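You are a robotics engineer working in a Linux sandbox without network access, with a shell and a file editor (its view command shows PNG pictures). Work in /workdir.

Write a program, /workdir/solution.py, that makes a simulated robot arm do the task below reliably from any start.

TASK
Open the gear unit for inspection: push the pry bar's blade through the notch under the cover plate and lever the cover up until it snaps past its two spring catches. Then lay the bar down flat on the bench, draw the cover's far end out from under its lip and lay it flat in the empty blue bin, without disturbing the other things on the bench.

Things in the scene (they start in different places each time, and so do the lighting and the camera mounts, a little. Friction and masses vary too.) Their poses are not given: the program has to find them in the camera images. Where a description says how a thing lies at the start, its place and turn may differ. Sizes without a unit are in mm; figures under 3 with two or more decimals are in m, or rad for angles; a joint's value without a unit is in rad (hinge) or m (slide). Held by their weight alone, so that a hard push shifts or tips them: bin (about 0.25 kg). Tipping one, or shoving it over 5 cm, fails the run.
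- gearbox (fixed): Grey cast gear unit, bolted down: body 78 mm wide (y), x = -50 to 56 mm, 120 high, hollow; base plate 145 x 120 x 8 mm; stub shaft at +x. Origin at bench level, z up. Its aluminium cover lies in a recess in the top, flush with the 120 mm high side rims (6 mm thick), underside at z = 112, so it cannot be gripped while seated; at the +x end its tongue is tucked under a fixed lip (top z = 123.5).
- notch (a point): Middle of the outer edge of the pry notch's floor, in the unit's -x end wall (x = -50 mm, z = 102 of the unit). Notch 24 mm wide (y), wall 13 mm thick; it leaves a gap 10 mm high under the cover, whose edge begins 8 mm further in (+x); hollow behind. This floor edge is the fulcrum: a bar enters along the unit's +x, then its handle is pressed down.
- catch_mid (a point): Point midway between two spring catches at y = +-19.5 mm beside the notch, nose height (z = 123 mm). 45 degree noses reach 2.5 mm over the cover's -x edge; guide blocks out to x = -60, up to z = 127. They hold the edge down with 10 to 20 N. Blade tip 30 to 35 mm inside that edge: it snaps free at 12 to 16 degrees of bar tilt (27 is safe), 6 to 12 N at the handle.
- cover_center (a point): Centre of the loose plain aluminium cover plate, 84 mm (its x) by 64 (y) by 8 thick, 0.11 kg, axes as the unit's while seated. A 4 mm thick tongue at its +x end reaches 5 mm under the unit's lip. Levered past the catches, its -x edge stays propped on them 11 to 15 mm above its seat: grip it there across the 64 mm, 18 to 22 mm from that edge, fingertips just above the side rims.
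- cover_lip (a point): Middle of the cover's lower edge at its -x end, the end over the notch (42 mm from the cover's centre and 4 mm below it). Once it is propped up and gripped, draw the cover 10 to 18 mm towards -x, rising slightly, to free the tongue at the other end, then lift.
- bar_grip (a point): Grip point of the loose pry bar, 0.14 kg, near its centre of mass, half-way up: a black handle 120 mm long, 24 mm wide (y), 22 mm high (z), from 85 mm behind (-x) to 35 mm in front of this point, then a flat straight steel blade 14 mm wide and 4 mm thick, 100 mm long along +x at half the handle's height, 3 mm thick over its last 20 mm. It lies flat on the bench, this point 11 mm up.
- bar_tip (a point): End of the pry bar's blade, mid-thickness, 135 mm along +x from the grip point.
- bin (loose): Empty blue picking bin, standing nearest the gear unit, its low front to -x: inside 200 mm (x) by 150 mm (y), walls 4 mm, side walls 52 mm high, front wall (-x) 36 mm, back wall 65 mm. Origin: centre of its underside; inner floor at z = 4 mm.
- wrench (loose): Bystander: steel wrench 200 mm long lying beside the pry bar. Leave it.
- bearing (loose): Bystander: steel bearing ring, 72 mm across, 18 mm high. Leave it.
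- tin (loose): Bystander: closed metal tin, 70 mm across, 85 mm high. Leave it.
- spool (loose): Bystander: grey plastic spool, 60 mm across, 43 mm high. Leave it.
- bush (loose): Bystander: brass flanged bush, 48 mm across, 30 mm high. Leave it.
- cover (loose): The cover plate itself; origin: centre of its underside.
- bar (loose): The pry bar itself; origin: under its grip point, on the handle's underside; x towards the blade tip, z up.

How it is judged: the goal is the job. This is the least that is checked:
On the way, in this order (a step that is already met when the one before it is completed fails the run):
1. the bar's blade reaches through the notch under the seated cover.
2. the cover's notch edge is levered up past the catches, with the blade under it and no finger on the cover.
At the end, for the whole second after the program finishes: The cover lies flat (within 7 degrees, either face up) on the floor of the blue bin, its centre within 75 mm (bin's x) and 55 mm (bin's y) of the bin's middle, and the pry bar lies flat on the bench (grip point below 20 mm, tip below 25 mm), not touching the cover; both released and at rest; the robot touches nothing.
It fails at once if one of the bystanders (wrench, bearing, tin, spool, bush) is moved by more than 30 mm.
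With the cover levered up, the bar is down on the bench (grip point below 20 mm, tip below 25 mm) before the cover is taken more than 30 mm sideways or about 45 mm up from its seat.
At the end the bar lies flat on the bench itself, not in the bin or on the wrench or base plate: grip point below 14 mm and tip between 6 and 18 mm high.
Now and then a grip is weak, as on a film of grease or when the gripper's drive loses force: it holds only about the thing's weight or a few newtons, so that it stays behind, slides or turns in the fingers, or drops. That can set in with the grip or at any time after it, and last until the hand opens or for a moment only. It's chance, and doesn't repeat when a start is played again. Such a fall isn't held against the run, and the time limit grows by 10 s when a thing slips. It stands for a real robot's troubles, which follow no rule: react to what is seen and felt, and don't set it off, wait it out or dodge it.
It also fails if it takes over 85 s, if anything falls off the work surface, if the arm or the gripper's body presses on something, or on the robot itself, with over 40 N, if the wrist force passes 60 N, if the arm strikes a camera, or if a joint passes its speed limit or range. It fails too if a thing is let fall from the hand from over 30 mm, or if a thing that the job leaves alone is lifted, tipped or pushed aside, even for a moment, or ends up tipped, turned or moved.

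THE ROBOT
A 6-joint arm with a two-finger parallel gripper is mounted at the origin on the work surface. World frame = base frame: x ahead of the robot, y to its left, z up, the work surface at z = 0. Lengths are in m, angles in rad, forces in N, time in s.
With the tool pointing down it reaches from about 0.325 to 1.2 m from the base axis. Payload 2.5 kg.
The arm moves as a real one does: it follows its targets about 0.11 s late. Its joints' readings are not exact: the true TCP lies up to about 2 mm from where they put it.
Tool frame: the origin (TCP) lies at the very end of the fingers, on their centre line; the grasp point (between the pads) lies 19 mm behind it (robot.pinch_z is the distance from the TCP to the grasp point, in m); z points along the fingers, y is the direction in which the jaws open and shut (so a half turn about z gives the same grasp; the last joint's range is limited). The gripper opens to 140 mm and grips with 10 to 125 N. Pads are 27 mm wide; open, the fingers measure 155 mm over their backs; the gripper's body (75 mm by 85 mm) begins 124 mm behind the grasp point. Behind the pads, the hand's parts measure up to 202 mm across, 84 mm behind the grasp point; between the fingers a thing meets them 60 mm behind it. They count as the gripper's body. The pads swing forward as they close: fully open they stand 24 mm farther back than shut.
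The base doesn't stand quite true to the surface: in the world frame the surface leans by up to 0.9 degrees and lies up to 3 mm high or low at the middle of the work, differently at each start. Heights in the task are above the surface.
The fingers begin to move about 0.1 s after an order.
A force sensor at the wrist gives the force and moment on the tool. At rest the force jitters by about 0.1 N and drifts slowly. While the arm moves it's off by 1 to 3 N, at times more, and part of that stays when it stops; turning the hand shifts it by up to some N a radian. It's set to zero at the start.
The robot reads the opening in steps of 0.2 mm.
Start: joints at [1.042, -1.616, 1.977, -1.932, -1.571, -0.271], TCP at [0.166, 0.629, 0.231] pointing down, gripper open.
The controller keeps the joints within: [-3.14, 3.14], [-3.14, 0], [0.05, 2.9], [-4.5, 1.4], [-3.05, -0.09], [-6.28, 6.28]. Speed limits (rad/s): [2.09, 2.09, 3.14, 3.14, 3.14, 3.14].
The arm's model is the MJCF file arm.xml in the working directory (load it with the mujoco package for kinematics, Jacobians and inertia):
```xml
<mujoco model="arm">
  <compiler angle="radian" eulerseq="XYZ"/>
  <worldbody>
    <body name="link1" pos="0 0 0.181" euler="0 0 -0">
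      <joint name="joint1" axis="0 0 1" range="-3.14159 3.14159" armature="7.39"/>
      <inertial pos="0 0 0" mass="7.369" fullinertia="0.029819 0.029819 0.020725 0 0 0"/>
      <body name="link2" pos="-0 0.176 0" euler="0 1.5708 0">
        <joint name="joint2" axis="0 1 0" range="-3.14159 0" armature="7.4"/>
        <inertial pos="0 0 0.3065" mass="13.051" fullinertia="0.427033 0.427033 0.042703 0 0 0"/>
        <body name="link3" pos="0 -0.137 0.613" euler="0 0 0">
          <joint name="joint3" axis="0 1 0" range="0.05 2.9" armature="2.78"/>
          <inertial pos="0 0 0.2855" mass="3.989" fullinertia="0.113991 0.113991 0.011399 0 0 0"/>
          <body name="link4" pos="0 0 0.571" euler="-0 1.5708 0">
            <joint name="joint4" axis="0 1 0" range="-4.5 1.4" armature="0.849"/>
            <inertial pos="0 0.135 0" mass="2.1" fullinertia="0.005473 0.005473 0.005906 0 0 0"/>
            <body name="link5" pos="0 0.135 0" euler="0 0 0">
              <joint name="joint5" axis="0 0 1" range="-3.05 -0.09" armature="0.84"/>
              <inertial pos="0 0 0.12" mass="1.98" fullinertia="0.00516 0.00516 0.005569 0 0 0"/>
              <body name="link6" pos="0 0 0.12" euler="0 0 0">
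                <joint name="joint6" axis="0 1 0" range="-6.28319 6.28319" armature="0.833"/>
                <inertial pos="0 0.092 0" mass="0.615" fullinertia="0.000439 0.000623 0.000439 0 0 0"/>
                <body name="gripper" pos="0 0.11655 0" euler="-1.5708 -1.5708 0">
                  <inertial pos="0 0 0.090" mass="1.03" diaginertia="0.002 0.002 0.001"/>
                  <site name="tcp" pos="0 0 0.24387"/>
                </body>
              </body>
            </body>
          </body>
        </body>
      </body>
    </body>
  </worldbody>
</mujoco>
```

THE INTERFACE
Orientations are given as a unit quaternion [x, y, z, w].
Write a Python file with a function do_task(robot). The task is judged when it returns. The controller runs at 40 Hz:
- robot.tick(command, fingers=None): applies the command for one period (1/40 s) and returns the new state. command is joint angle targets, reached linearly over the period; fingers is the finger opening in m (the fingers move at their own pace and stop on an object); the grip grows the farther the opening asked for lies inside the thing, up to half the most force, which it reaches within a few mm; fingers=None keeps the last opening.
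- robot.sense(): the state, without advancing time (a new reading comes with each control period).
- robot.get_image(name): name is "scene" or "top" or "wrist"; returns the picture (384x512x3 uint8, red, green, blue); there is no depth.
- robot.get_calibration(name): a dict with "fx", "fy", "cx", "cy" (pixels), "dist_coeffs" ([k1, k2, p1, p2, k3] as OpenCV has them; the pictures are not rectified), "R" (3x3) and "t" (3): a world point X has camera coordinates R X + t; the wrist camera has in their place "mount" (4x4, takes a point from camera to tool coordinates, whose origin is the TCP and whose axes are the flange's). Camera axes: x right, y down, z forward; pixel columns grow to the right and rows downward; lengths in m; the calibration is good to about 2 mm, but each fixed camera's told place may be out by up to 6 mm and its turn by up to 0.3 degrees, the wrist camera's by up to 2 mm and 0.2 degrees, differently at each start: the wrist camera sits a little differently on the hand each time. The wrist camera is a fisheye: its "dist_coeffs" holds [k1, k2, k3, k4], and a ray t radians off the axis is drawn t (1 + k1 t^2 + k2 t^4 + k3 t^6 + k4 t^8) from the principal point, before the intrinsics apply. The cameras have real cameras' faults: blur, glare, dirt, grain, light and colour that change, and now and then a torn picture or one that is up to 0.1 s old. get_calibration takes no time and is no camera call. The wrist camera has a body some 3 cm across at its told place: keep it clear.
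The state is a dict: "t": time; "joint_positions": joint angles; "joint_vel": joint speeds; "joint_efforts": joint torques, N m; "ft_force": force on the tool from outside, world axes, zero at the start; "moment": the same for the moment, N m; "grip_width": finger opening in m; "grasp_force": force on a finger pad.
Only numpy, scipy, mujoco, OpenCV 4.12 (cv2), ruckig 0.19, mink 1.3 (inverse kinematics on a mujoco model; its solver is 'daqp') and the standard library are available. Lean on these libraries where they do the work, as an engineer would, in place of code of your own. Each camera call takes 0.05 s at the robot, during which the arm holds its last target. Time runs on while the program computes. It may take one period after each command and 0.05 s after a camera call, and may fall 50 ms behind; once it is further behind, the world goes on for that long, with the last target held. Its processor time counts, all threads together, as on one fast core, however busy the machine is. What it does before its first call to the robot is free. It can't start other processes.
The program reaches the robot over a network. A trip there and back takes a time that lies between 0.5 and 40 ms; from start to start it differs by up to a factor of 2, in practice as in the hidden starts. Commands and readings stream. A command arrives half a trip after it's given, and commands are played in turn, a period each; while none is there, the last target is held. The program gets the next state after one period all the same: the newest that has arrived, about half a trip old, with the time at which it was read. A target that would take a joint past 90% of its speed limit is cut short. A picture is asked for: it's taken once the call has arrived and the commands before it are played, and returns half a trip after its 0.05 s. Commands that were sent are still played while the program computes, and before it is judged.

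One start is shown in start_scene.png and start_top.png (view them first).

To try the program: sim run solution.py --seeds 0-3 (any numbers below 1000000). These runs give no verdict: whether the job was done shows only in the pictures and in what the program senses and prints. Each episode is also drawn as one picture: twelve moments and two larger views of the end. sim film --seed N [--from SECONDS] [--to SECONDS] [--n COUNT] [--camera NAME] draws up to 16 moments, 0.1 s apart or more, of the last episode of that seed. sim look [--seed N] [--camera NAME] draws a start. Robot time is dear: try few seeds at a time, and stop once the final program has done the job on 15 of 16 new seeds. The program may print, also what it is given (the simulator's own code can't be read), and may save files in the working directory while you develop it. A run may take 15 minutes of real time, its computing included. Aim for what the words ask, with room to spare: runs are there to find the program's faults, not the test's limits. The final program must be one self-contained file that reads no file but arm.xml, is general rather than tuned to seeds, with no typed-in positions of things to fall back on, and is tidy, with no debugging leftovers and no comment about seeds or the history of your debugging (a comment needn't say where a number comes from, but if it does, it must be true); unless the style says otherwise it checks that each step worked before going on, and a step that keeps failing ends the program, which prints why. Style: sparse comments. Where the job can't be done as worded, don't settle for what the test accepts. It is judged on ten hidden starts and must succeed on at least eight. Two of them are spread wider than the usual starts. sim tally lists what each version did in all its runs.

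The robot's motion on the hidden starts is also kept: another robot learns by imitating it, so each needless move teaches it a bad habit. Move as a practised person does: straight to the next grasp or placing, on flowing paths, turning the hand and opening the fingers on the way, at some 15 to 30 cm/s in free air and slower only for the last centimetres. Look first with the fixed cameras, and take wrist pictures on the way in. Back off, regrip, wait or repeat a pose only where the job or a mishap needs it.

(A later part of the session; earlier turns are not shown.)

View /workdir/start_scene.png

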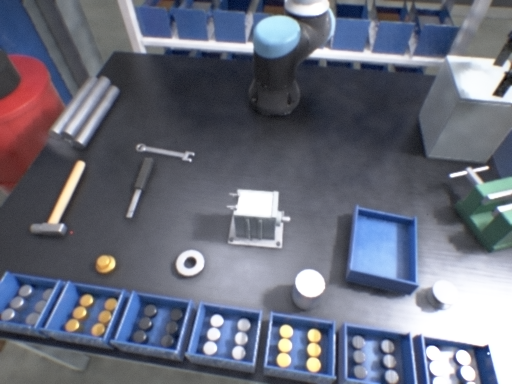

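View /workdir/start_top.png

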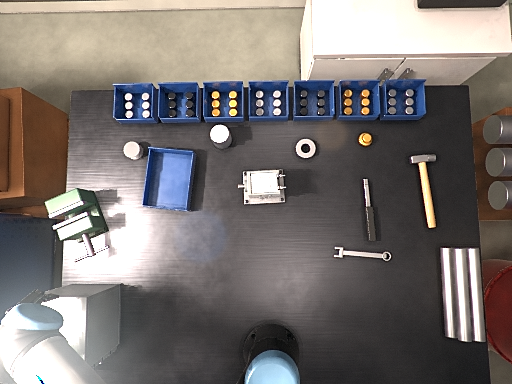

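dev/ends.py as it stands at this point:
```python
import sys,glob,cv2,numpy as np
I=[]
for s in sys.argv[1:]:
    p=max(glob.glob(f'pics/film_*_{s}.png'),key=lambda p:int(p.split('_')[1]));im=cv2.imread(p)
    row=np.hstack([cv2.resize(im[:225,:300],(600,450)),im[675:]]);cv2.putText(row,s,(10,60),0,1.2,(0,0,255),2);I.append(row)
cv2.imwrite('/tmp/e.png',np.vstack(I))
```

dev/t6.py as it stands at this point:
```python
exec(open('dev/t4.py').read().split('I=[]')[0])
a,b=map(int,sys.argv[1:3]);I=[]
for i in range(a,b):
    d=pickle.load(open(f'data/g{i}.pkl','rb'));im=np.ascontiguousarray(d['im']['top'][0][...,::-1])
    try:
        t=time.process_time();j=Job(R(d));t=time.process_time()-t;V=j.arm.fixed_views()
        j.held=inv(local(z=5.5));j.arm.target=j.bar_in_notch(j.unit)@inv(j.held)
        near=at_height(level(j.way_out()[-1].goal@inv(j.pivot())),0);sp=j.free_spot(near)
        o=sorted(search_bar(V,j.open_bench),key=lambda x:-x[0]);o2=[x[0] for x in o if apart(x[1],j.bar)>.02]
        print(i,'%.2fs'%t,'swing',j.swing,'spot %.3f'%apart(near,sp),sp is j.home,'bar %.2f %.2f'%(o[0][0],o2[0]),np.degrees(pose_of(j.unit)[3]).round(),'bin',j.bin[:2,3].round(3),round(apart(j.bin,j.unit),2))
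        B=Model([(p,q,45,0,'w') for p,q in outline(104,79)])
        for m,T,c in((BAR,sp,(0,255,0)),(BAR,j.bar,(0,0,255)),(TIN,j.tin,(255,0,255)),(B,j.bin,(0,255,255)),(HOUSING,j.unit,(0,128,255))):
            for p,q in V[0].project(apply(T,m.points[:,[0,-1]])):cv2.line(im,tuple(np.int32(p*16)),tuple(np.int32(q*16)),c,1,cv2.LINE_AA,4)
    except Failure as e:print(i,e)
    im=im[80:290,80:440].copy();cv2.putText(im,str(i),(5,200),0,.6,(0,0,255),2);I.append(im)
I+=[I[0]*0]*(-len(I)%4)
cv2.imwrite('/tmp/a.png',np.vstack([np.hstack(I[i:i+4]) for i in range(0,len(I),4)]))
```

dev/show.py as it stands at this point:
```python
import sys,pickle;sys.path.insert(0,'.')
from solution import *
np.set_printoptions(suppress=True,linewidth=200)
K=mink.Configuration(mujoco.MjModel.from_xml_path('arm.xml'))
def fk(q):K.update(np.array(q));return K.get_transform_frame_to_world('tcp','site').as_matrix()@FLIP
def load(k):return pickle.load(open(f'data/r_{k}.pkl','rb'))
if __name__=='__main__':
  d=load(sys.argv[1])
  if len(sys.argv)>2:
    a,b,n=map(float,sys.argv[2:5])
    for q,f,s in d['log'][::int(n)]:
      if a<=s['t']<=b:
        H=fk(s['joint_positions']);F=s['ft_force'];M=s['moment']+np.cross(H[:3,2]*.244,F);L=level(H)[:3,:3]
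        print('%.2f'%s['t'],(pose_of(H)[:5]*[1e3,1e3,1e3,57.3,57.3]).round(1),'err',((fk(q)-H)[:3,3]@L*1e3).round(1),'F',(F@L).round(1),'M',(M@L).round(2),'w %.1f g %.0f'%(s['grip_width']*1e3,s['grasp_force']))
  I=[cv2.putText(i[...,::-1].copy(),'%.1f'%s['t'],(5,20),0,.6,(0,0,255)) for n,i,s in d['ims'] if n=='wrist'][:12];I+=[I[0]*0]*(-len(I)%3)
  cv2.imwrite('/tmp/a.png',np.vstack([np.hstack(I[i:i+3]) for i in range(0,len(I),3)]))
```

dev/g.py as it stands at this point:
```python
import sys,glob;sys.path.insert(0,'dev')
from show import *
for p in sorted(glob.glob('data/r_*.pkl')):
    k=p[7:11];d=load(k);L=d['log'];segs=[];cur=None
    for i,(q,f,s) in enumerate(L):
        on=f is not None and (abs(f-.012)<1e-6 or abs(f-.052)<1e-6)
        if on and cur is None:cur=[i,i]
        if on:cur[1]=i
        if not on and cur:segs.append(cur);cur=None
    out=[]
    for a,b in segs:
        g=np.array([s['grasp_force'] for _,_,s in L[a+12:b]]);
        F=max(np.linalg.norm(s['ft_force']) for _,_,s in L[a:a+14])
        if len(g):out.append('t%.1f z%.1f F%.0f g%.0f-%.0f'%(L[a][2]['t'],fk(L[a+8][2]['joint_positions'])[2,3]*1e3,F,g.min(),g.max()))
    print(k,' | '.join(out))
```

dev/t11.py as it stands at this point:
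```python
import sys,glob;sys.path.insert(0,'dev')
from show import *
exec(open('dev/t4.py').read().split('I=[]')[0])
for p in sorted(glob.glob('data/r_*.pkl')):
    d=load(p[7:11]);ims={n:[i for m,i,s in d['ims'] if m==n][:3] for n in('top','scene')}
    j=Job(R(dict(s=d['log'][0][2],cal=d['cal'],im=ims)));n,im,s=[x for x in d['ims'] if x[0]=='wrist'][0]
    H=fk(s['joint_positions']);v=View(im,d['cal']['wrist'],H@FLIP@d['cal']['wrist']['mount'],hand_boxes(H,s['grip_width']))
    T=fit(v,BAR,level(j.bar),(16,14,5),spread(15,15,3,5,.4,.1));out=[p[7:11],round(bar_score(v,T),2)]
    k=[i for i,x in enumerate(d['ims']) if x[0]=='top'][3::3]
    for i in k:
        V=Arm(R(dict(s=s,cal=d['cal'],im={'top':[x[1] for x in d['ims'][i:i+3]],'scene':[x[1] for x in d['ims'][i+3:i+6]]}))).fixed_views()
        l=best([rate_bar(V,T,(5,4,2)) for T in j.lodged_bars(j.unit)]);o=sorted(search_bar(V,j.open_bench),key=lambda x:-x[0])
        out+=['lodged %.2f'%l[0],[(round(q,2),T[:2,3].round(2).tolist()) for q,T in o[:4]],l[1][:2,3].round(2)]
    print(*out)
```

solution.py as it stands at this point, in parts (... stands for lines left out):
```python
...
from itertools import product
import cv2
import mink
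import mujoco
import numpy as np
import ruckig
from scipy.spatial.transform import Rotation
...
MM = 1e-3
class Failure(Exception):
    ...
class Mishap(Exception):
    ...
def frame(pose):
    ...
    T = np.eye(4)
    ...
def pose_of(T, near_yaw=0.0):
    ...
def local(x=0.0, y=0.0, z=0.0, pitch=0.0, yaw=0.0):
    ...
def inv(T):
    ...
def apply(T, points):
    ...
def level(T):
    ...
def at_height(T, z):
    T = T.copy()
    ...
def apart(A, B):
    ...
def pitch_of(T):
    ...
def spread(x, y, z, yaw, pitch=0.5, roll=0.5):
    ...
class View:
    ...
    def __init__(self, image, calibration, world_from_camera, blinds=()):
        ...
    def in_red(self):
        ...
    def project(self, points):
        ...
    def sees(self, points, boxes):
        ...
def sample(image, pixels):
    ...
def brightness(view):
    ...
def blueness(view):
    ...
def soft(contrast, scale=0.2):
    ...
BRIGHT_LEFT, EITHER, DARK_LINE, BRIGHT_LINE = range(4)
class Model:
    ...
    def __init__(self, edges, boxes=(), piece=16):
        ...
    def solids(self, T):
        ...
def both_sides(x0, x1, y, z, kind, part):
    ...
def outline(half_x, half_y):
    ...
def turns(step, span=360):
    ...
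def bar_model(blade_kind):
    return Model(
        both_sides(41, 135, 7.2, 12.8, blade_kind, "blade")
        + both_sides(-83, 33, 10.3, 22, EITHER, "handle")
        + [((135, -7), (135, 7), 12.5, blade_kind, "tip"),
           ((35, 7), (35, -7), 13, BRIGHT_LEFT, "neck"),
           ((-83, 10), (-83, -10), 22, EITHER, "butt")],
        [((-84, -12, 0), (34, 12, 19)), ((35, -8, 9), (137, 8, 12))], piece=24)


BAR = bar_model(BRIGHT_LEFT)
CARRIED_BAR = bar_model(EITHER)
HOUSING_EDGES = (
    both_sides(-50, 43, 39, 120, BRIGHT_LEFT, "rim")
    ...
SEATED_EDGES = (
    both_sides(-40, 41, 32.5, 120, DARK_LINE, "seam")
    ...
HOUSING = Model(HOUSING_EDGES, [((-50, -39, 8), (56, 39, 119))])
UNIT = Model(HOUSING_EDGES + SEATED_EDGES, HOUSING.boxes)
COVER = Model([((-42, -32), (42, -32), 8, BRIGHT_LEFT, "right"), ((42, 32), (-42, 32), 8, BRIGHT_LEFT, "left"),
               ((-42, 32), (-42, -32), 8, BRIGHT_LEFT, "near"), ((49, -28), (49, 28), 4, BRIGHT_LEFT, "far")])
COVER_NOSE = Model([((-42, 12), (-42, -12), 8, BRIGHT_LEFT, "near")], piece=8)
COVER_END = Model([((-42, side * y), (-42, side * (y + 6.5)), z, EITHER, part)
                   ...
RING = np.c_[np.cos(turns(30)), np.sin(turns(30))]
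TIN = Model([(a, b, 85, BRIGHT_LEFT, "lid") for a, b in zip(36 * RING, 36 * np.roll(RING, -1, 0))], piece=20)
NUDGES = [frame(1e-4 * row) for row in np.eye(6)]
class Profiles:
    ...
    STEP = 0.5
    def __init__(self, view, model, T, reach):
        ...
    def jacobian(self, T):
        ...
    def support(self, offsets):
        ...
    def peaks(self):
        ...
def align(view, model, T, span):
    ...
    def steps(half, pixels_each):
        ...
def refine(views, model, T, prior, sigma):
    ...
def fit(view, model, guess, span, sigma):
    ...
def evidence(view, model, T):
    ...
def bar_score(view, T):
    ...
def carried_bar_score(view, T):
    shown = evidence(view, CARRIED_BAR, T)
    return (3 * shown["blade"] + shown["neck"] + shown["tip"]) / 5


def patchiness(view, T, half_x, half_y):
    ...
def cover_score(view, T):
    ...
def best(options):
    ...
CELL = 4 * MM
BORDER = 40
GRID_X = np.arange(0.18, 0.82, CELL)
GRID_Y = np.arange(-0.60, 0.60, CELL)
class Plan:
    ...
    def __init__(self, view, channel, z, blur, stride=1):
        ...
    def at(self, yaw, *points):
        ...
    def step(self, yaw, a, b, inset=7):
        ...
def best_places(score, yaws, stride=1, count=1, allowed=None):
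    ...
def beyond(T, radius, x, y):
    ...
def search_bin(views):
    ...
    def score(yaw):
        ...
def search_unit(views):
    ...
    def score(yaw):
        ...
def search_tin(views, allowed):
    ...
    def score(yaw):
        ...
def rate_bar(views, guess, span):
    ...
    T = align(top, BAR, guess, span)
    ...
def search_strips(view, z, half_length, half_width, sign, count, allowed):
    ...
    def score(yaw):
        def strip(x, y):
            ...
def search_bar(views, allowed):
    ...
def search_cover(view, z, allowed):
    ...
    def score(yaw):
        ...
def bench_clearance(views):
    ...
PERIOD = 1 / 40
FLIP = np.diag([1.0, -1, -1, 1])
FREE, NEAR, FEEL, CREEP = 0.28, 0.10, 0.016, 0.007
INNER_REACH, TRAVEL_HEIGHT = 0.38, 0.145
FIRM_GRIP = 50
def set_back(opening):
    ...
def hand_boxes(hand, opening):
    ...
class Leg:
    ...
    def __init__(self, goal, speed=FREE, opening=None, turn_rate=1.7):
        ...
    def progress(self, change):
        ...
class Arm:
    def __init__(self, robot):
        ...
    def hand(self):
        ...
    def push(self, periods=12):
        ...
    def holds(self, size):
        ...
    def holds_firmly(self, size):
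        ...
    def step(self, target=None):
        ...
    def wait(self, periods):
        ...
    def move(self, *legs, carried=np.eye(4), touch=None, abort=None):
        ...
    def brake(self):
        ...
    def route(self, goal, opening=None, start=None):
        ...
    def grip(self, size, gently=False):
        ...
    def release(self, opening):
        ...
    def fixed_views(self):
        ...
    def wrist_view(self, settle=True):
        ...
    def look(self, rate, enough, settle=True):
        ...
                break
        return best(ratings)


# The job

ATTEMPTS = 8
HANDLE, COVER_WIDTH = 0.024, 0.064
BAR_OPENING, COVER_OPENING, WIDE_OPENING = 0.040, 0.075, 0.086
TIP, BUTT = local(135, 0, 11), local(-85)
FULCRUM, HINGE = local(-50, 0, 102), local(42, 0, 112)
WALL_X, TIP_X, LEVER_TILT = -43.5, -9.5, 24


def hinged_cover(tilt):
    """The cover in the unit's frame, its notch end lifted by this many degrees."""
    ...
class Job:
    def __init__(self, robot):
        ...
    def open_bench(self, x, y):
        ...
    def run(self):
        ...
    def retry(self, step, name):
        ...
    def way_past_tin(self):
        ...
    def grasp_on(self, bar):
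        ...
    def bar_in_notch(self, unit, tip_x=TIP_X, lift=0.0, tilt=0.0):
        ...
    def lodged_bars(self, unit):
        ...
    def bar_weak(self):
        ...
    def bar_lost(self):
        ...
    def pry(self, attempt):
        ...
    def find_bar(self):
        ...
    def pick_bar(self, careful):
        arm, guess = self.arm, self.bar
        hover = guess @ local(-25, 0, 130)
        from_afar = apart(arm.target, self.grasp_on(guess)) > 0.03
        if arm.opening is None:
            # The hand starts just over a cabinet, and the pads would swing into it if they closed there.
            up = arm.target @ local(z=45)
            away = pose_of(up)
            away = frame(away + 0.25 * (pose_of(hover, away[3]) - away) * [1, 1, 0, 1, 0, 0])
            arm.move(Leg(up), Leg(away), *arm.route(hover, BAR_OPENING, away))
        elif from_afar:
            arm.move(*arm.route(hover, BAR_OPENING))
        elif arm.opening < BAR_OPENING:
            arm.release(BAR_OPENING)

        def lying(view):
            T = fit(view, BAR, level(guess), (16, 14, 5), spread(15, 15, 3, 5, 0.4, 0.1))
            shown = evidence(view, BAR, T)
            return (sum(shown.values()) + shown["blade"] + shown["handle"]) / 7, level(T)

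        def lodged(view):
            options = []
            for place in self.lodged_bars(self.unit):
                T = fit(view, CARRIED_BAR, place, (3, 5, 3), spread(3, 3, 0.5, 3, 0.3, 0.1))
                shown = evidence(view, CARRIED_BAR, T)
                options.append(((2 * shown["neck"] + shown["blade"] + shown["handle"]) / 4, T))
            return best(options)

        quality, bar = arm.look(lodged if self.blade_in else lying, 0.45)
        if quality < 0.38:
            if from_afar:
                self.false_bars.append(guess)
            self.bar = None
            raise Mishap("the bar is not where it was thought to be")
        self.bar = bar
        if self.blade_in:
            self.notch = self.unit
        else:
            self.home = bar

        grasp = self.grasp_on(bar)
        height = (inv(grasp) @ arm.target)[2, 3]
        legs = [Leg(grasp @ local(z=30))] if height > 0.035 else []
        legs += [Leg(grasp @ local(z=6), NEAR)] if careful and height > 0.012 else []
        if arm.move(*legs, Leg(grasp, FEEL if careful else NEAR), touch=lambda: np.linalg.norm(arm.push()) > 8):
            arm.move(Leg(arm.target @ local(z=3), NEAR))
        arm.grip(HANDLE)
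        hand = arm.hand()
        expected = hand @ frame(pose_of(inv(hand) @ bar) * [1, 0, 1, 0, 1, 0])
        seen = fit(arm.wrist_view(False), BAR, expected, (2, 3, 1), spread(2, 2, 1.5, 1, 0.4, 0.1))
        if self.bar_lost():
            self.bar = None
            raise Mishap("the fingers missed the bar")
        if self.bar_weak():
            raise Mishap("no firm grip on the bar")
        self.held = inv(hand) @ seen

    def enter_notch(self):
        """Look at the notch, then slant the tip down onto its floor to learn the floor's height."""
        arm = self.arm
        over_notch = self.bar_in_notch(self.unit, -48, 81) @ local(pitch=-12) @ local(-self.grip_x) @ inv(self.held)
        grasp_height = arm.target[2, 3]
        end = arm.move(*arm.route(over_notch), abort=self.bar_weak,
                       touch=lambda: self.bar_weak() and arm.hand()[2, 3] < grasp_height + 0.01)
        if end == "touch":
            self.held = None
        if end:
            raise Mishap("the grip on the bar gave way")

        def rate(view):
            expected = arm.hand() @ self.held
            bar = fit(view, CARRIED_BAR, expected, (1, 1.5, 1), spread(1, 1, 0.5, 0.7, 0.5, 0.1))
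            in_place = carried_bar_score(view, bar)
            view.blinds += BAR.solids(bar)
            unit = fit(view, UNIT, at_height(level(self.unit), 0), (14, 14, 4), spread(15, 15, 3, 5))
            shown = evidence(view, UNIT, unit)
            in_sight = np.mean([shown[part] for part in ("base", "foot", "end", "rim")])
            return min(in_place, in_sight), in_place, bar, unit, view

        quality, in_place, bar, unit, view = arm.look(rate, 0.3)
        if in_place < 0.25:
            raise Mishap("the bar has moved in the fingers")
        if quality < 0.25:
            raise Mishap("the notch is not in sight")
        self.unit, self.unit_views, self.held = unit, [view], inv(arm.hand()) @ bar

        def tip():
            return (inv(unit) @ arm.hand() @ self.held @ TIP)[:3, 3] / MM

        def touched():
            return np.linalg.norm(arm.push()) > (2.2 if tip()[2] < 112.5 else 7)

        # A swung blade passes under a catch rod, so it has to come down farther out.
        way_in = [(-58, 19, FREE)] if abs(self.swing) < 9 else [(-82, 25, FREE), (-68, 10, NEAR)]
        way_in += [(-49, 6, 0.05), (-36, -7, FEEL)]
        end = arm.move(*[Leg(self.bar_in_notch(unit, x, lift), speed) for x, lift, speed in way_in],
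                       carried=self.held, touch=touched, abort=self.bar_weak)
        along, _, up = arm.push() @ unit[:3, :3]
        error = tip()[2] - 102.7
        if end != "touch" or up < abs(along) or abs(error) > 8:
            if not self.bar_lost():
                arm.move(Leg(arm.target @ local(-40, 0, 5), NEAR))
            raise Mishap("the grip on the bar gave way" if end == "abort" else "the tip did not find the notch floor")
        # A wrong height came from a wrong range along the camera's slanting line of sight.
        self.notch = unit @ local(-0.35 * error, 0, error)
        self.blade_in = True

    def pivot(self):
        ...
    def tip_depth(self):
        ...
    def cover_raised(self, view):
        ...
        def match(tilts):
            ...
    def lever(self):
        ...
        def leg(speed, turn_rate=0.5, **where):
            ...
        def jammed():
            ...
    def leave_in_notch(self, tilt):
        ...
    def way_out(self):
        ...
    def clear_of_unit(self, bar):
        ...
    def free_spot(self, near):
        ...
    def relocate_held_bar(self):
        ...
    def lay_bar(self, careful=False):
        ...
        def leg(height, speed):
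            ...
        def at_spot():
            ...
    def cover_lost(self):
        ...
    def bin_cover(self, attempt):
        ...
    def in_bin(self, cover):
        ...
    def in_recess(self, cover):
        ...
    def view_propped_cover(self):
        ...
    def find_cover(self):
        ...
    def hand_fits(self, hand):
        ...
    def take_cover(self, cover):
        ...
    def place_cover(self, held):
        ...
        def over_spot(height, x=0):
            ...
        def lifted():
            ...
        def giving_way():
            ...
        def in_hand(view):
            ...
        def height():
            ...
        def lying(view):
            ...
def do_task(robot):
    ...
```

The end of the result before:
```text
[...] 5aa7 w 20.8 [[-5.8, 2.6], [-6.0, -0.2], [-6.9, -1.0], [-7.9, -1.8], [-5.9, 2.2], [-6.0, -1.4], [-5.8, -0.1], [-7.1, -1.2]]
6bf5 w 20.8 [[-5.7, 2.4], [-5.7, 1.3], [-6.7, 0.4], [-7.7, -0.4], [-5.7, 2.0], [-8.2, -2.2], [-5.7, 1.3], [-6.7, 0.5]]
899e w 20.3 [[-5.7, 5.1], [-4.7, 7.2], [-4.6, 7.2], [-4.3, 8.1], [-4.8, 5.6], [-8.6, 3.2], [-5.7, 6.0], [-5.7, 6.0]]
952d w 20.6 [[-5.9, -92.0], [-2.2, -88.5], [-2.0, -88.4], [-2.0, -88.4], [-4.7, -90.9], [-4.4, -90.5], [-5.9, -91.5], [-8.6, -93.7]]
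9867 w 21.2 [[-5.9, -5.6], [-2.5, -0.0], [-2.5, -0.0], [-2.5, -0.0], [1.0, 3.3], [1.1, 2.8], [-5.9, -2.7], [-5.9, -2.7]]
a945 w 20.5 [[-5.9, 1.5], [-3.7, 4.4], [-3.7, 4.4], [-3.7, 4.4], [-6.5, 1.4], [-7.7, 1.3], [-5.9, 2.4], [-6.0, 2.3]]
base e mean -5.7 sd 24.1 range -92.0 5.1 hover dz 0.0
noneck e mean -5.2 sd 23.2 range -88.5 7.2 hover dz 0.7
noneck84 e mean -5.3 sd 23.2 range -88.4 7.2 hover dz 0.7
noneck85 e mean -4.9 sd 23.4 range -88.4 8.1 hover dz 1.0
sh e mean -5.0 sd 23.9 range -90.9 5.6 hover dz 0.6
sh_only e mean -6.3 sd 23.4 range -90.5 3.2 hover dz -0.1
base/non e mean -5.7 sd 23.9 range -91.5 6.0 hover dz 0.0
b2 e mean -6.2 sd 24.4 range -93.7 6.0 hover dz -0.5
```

```bash
cd /workdir && sed -i 's/(-36, -7, FEEL)/(-33, -10, FEEL)/' solution.py && md5sum solution.py && sim run solution.py --seeds 303 && sim run solution.py --seeds 400-403 && python dev/ends.py 400 401 402 403
```

View /tmp/e.png

```text
02bc12f3d8726fde6639a0d3bea1eb81  solution.py
seed 303: stopped at 8.69 s: the force at the wrist passed 60 N (8.69 s, 0.58 s of it while the program computed)
  peaks (forces smoothed over 0.04 s; joint_speed as a share of its limit): {'wrist_N': 60.7, 'joint_speed': 0.37}
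  printed:
    7.7 s, prying: the grip on the bar gave way
seed 303 drawn, picture: /workdir/pics/film_123_303.png
1 run
seed 400: ran (26.69 s, 0.38 s of it while the program computed)
  peaks (forces smoothed over 0.04 s; joint_speed as a share of its limit): {'wrist_N': 13.18, 'joint_speed': 0.54}
  printed:
    done: the cover lies in the bin and the bar on the bench
seed 401: ran (26.48 s, 0.38 s of it while the program computed)
  peaks (forces smoothed over 0.04 s; joint_speed as a share of its limit): {'wrist_N': 9.24, 'joint_speed': 0.67}
  printed:
    done: the cover lies in the bin and the bar on the bench
seed 402: ran (27.03 s, 0.4 s of it while the program computed)
  peaks (forces smoothed over 0.04 s; joint_speed as a share of its limit): {'wrist_N': 10.13, 'joint_speed': 0.61}
  printed:
    done: the cover lies in the bin and the bar on the bench
seed 403: ran (27.02 s, 0.33 s of it while the program computed)
  peaks (forces smoothed over 0.04 s; joint_speed as a share of its limit): {'wrist_N': 17.33, 'joint_speed': 0.64}
  printed:
    done: the cover lies in the bin and the bar on the bench
seed 400 drawn, picture: /workdir/pics/film_127_400.png
seed 401 drawn, picture: /workdir/pics/film_127_401.png
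seed 402 drawn, picture: /workdir/pics/film_127_402.png
seed 403 drawn, picture: /workdir/pics/film_127_403.png
4 run
```

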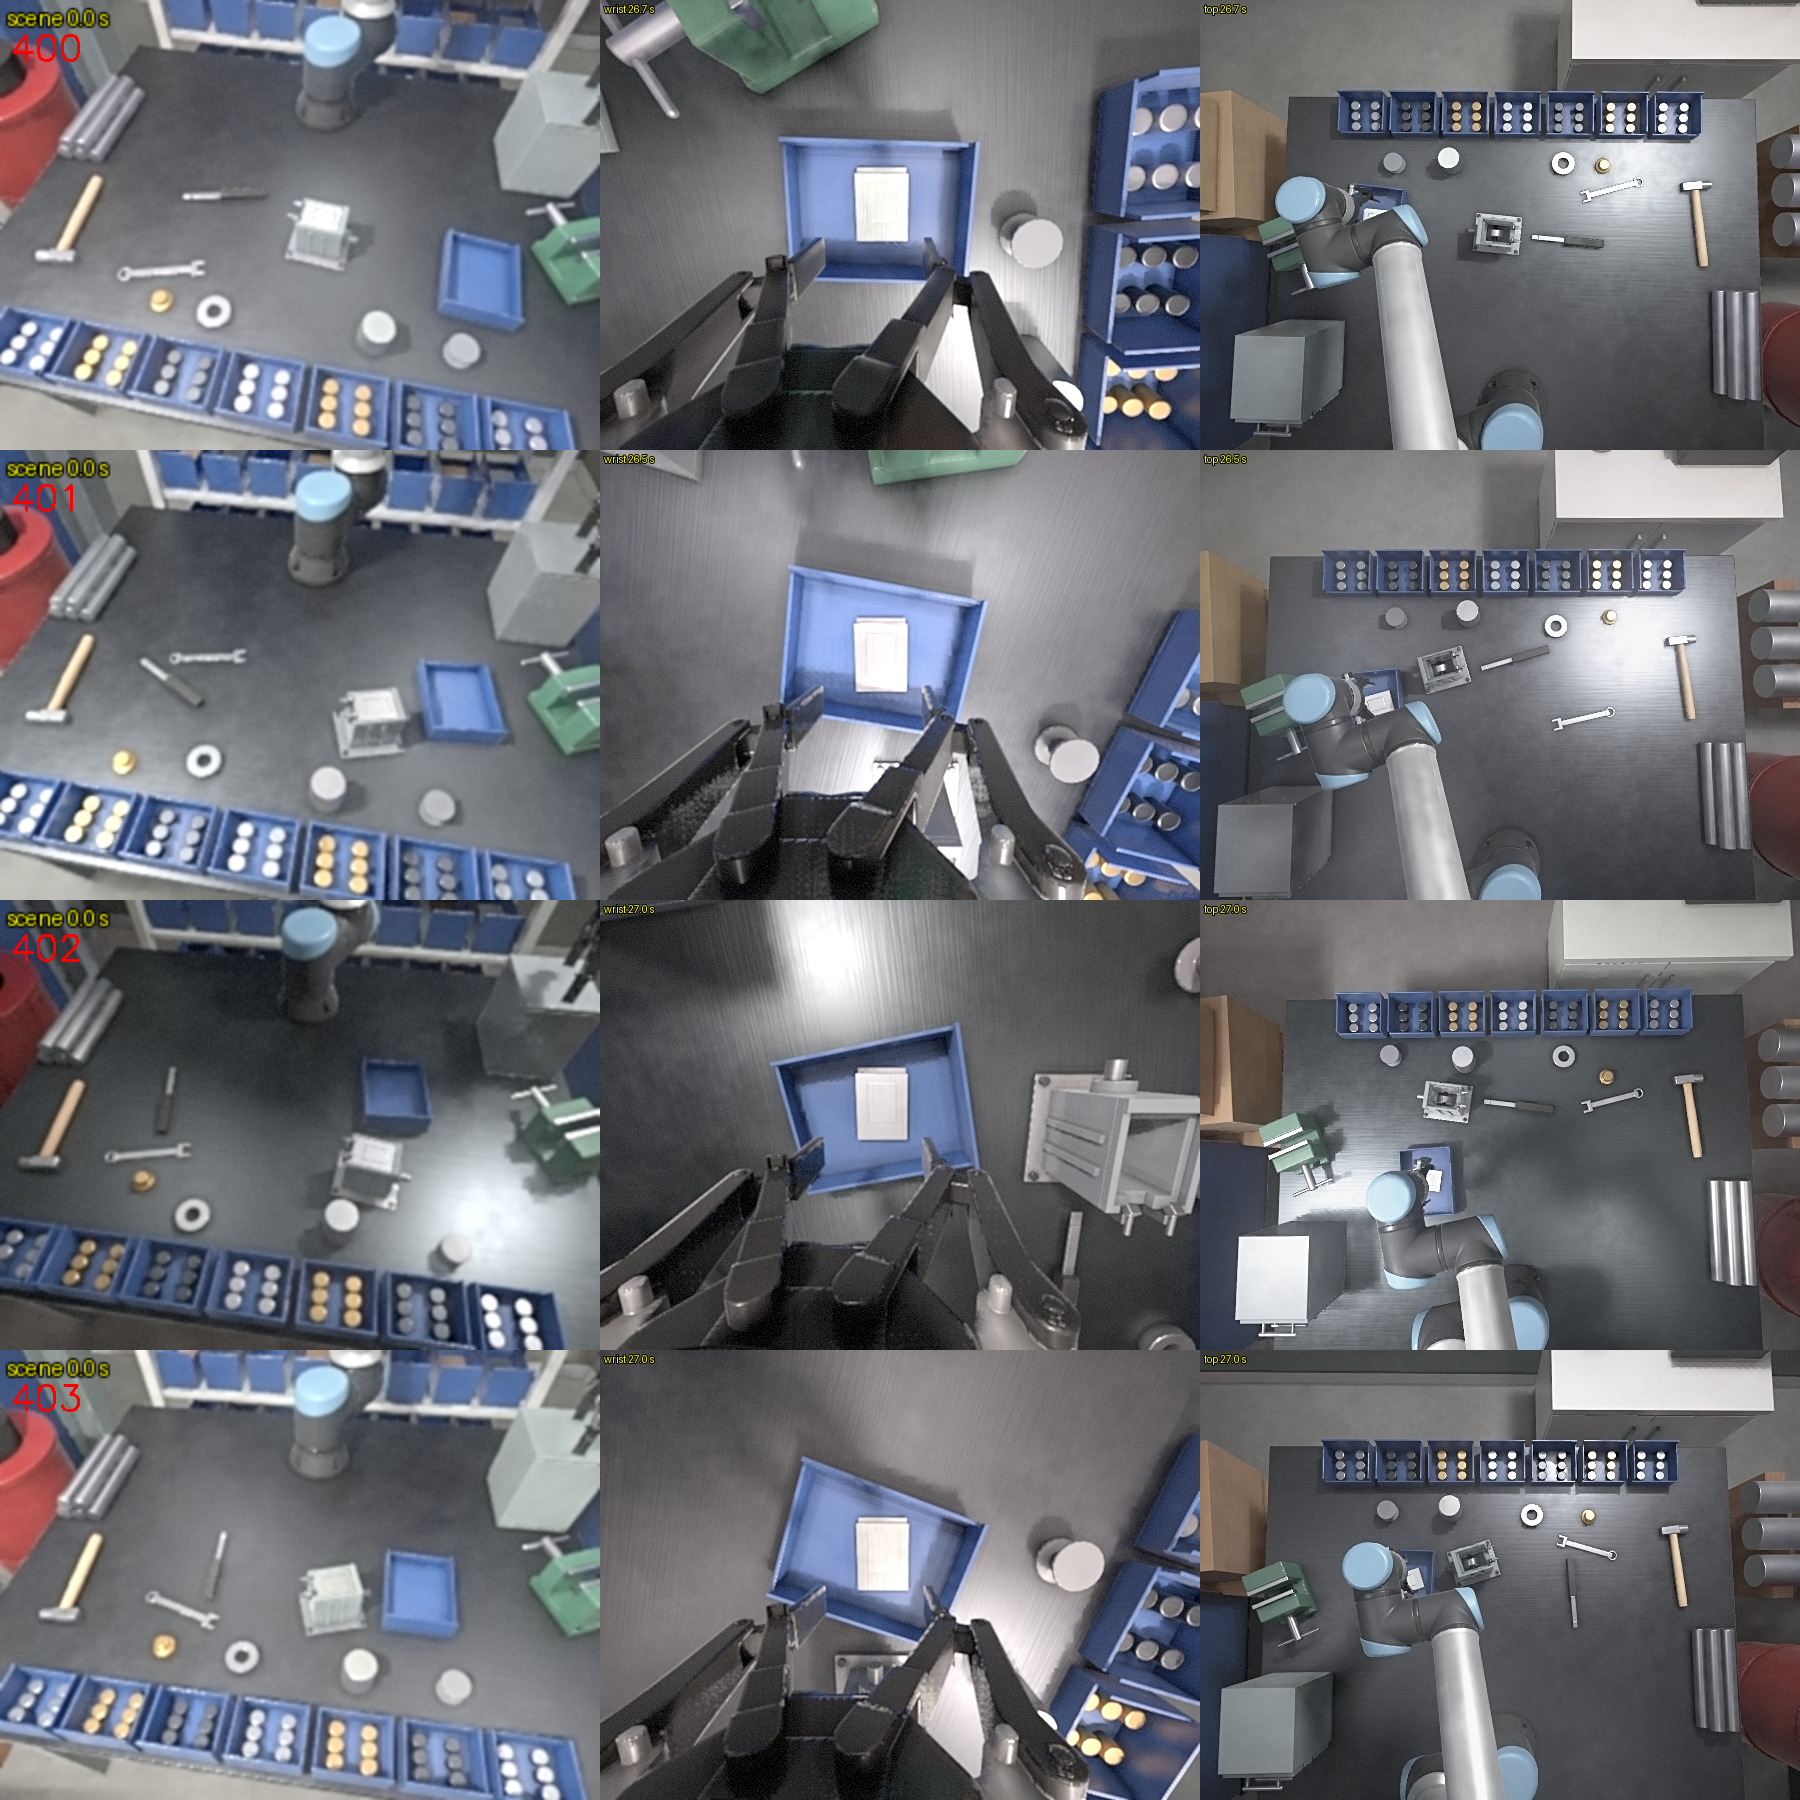

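```bash
cd /workdir && md5sum solution.py && sim film --seed 303 --from 7.2 --to 8.7 --n 8 --camera wrist; ls -t pics | head -1; grep -n "5\.5\|def bar_model" -A0 solution.py
```

View /workdir/pics/part_8_303.png

```text
02bc12f3d8726fde6639a0d3bea1eb81  solution.py
picture: /workdir/pics/part_8_303.png
part_8_303.png
178:def bar_model(blade_kind):
--
193:    + both_sides(-69.5, 75.5, 60, 8, BRIGHT_LEFT, "base")
--
199:       ((75.5, -60), (75.5, 60), 8, BRIGHT_LEFT, "foot"),
--
754:        return bar @ local(self.grip_x, 0, 5.5)
```

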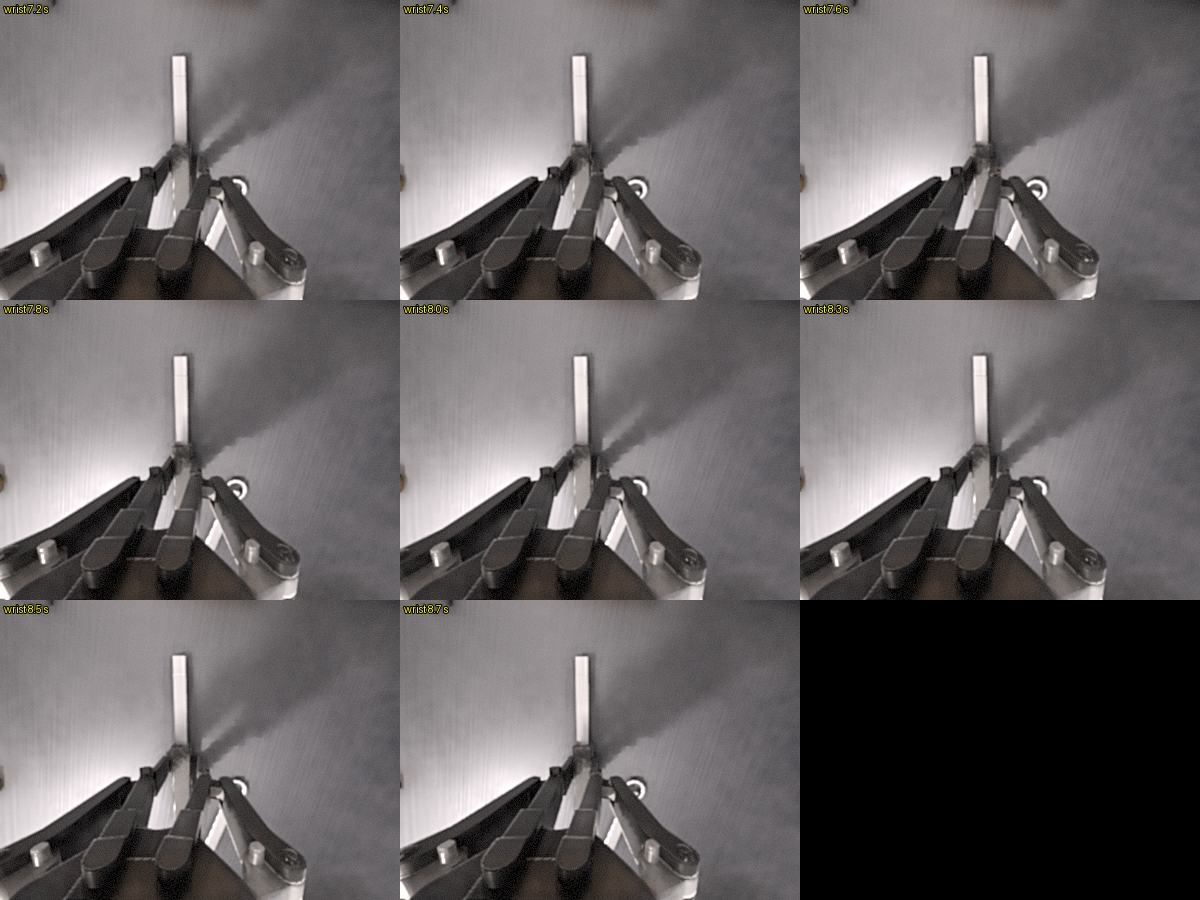

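```bash
cd /workdir && python - <<'E'
s=open('solution.py').read()
def rep(a,b):
    global s
    assert s.count(a)==1,(s.count(a),a)
    s=s.replace(a,b)
rep('''           ((35, 7), (35, -7), 13, BRIGHT_LEFT, "neck"),
''','''           ((35, 7), (35, -7), 13, BRIGHT_LEFT, "neck"),
           ((34, 10), (34, -10), 22, EITHER, "shoulder"),
''')
rep('''            return (sum(shown.values()) + shown["blade"] + shown["handle"]) / 7, level(T)
''','''            return (sum(shown.values()) + 2 * (shown["blade"] + shown["handle"])) / 10, level(T)
''')
rep('local(self.grip_x, 0, 5.5)','local(self.grip_x, 0, GRASP_HEIGHT)')
rep('HANDLE, COVER_WIDTH = 0.024, 0.064\n','HANDLE, COVER_WIDTH = 0.024, 0.064\nGRASP_HEIGHT = 6\n')
a=s.index('        self.bar = bar\n        if self.blade_in:');b=s.index('        arm.grip(HANDLE)')
s=s[:a]+'''        if not from_afar and guess is self.home and apart(bar, guess) < 0.005:
            bar, careful = guess, False

        grasp = self.grasp_on(bar)
        height = (inv(grasp) @ arm.target)[2, 3]
        legs = [Leg(grasp @ local(z=30))] if height > 0.035 else []
        if careful:
            # The pads swing down as they close, so feel for the bench a little below the grasp.
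            legs += [Leg(grasp @ local(z=4), NEAR), Leg(grasp @ local(z=-2), CREEP)]
        if arm.move(*legs, Leg(grasp, FEEL if careful else NEAR), touch=lambda: np.linalg.norm(arm.push()) > 8):
            arm.move(Leg(arm.target @ local(z=3), NEAR))
            bar = bar @ local(z=(inv(grasp) @ arm.target)[2, 3] / MM)
        self.bar = bar
        if self.blade_in:
            self.notch = self.unit
        else:
            self.home = bar
'''+s[b:]
open('solution.py','w').write(s)
E
awk 'length>120{print FILENAME": "FNR": "length}' solution.py
python dev/t6.py 0 56 | awk '{d=$9-$10; if(d<0.1||$9<0.6)print $1,$9,$10}' | tr '\n' ';'; echo
cat > dev/t17.py <<'E'
import sys,glob,importlib.util;sys.path.insert(0,'dev')
from show import *
exec(open('dev/t4.py').read().split('I=[]')[0])
for p in sorted(glob.glob('data/r_*.pkl')):
    d=load(p[7:11]);j=Job(R(dict(s=d['log'][0][2],cal=d['cal'],im={n:[i for m,i,s in d['ims'] if m==n][:3] for n in('top','scene')})));V=[]
    for n,im,s in d['ims']:
        if n=='wrist':H=fk(s['joint_positions']);V.append((H,View(im,d['cal']['wrist'],H@FLIP@d['cal']['wrist']['mount'],hand_boxes(H,s['grip_width']))))
    T=fit(V[0][1],BAR,level(j.bar),(16,14,5),spread(15,15,3,5,.4,.1));e=evidence(V[0][1],BAR,T)
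    i=next(i for i,(H,v) in enumerate(V) if -13<pitch_of(H)<-11);H,v=V[i-1]
    held=inv(H)@fit(v,BAR,H@frame(pose_of(inv(H)@level(T))*[1,0,1,0,1,0]),(2,3,1),spread(2,2,1.5,1,.4,.1)) if i==2 else None
    out=[p[7:11],'q %.2f'%((sum(e.values())+2*(e['blade']+e['handle']))/10),((inv(V[1][0])@T)[:3,3]*1e3).round(1)]
    if held is not None:
        H,v=V[i];B=fit(v,CARRIED_BAR,H@held,(1,1.5,1),spread(1,1,.5,.7,.5,.1));out+=['carried %.2f'%carried_bar_score(v,B),((inv(H@held@TIP)@B@TIP)[:3,3]*1e3).round(1)]
    print(*out)
E
python dev/t17.py
```

View /tmp/a.png

```text
8 0.69 0.59;17 0.67 0.58;28 0.59 0.46;36 0.64 0.55;44 0.58 0.49;
0017 q 0.77 [ 0.7  1.  -8.1] carried 0.56 [-1.   0.2  0.3]
00d8 q 0.79 [ 0.7 -0.2 -6. ] carried 0.63 [-0.   0.5 -0.1]
03cc q 0.55 [ 0.6  0.4 -4.9] carried 0.32 [ 0.2  0.7 -0. ]
07cf q 0.76 [-0.3  0.1 -6. ] carried 0.57 [ 0.1  0.1 -0.3]
26e0 q 0.75 [-0.1 -0.5 -7.7] carried 0.64 [-0.1 -0.2  0.7]
27c2 q 0.77 [ 1.5 -0.8 -2.3] carried 0.57 [ 0.6 -0.2 -0.4]
396b q 0.76 [ 0.3  0.4 -7.3] carried 0.76 [-1.  -0.1 -1.3]
4141 q 0.81 [ 0.1 -0.1 -5.5] carried 0.69 [ 0.4 -0.2 -0.9]
430d q 0.76 [ 0.8  0.1 -5.8] carried 0.18 [0.1 1.6 0.1]
5707 q 0.78 [-0.7 -0.3 -7.7] carried 0.65 [-0.2 -0.1  0.9]
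5aa7 q 0.80 [-0.   0.4 -5.9] carried 0.66 [-0.   0.1  0.1]
6bf5 q 0.77 [-0.3 -0.5 -5.6] carried 0.64 [ 0.1 -0.1 -0.2]
899e q 0.65 [-0.9 -0.1 -4.8] carried 0.48 [ 1.1  0.2 -0.2]
952d q 0.73 [ 1.3 -0.4 -4.7] carried 0.50 [ 0.6 -0.  -0.5]
9867 q 0.70 [-3.3 -0.4  1. ] carried 0.59 [-0.6  0.2  0.4]
a945 q 0.74 [ 0.3  0.5 -6.5] carried 0.63 [-0.1  0.3  0.3]
c3b1 q 0.73 [60.1 -0.4 -6.2]
c5a9 q 0.77 [-0.3  0.2 -6.6]
```

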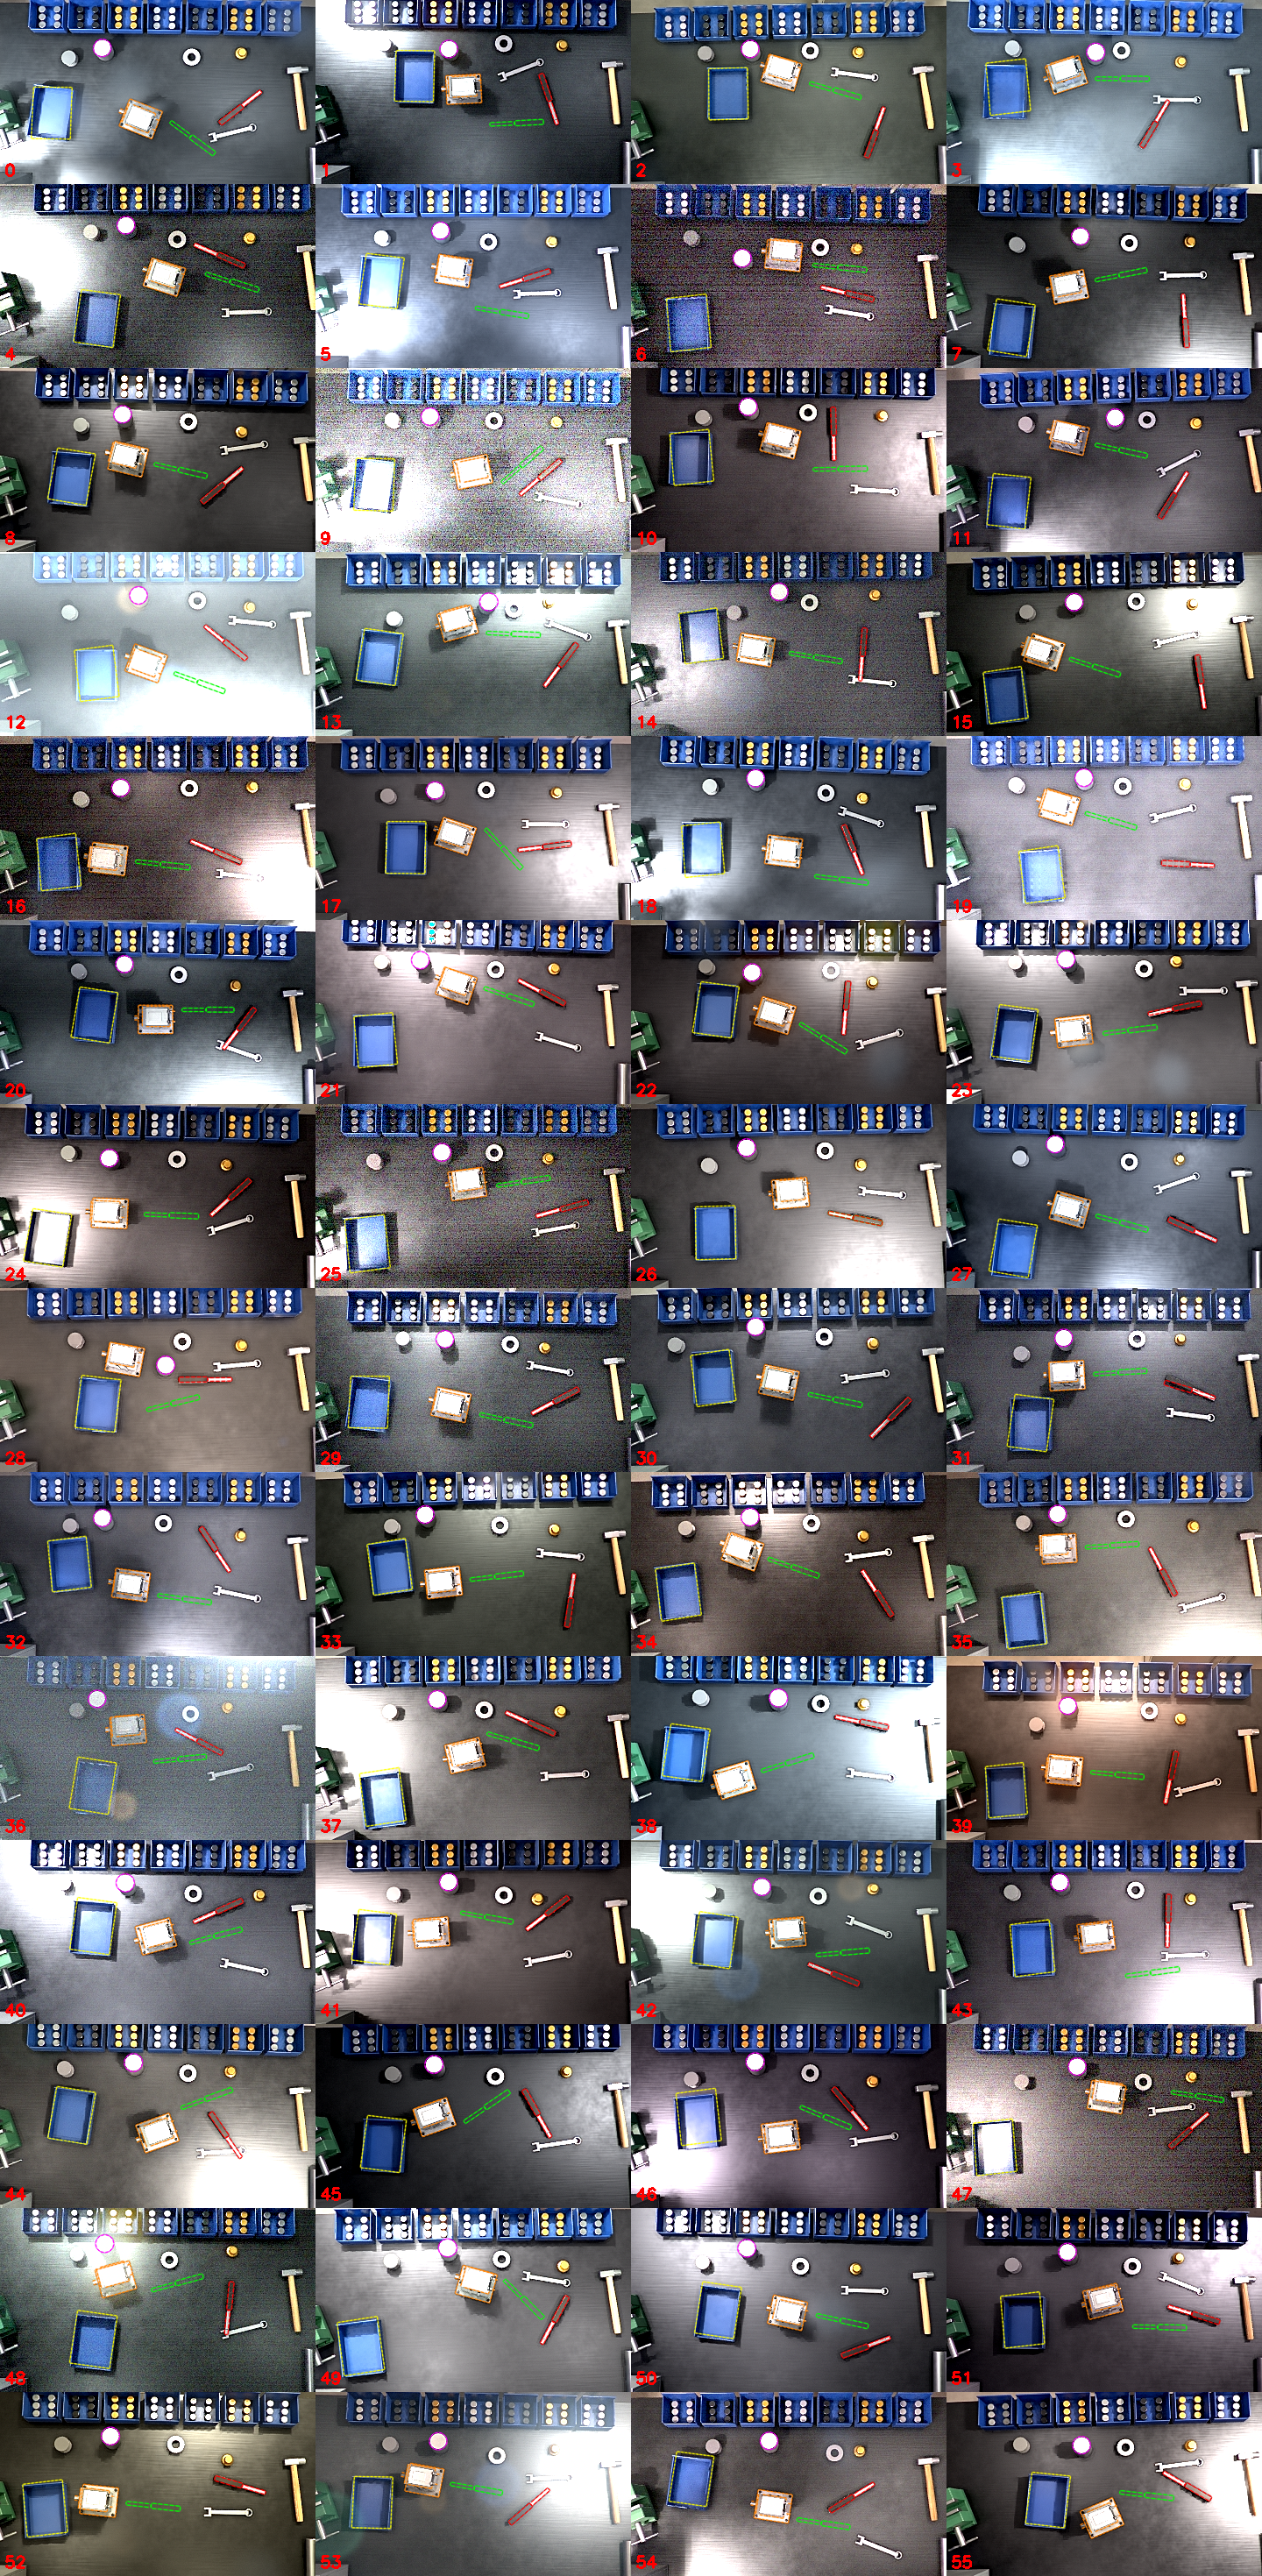

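```bash
cd /workdir && python - <<'E'
s=open('solution.py').read()
a='''(3 * shown["blade"] + shown["neck"] + shown["tip"]) / 5'''
assert s.count(a)==1
open('solution.py','w').write(s.replace(a,'''(3 * shown["blade"] + max(shown["neck"], shown["shoulder"]) + shown["tip"]) / 5'''))
E
python dev/t17.py | grep -E "03cc|430d"
echo '{"9867":["enter_notch",0.0,"weak",99,0.1],"27c2":["enter_notch",2.2,"weak",99,0.15]}' > dev/faults.json
sim run dev/rec.py --seeds 303; sim run dev/rec.py --seeds 15; python dev/g.py | grep -E "9867|27c2"
```

```text
03cc q 0.55 [ 0.6  0.4 -4.9] carried 0.48 [ 0.2  0.7 -0. ]
430d q 0.76 [ 0.8  0.1 -5.8] carried 0.18 [0.1 1.6 0.1]
seed 303: ran (28.82 s, 0.51 s of it while the program computed)
  peaks (forces smoothed over 0.04 s; joint_speed as a share of its limit): {'wrist_N': 15.39, 'joint_speed': 0.53}
  printed:
    key 9867
    INJECT ['enter_notch', 0.0, 'weak', 99, 0.1] 7.41
    7.7 s, prying: the grip on the bar gave way
    done: the cover lies in the bin and the bar on the bench
seed 303 drawn, picture: /workdir/pics/film_128_303.png
1 run
seed 15: ran (35.98 s, 0.63 s of it while the program computed)
  peaks (forces smoothed over 0.04 s; joint_speed as a share of its limit): {'wrist_N': 12.83, 'joint_speed': 0.52}
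  printed:
    key 27c2
    INJECT ['enter_notch', 2.2, 'weak', 99, 0.15] 9.68
    9.9 s, prying: the grip on the bar gave way
    done: the cover lies in the bin and the bar on the bench
seed 15 drawn, picture: /workdir/pics/film_129_15.png
1 run
27c2 t7.3 z3.5 F19 g61-62 | t17.7 z7.3 F20 g61-62 | t29.1 z120.0 F13 g62-63
9867 t8.4 z6.8 F20 g61-62 | t21.5 z117.1 F25 g64-65
```

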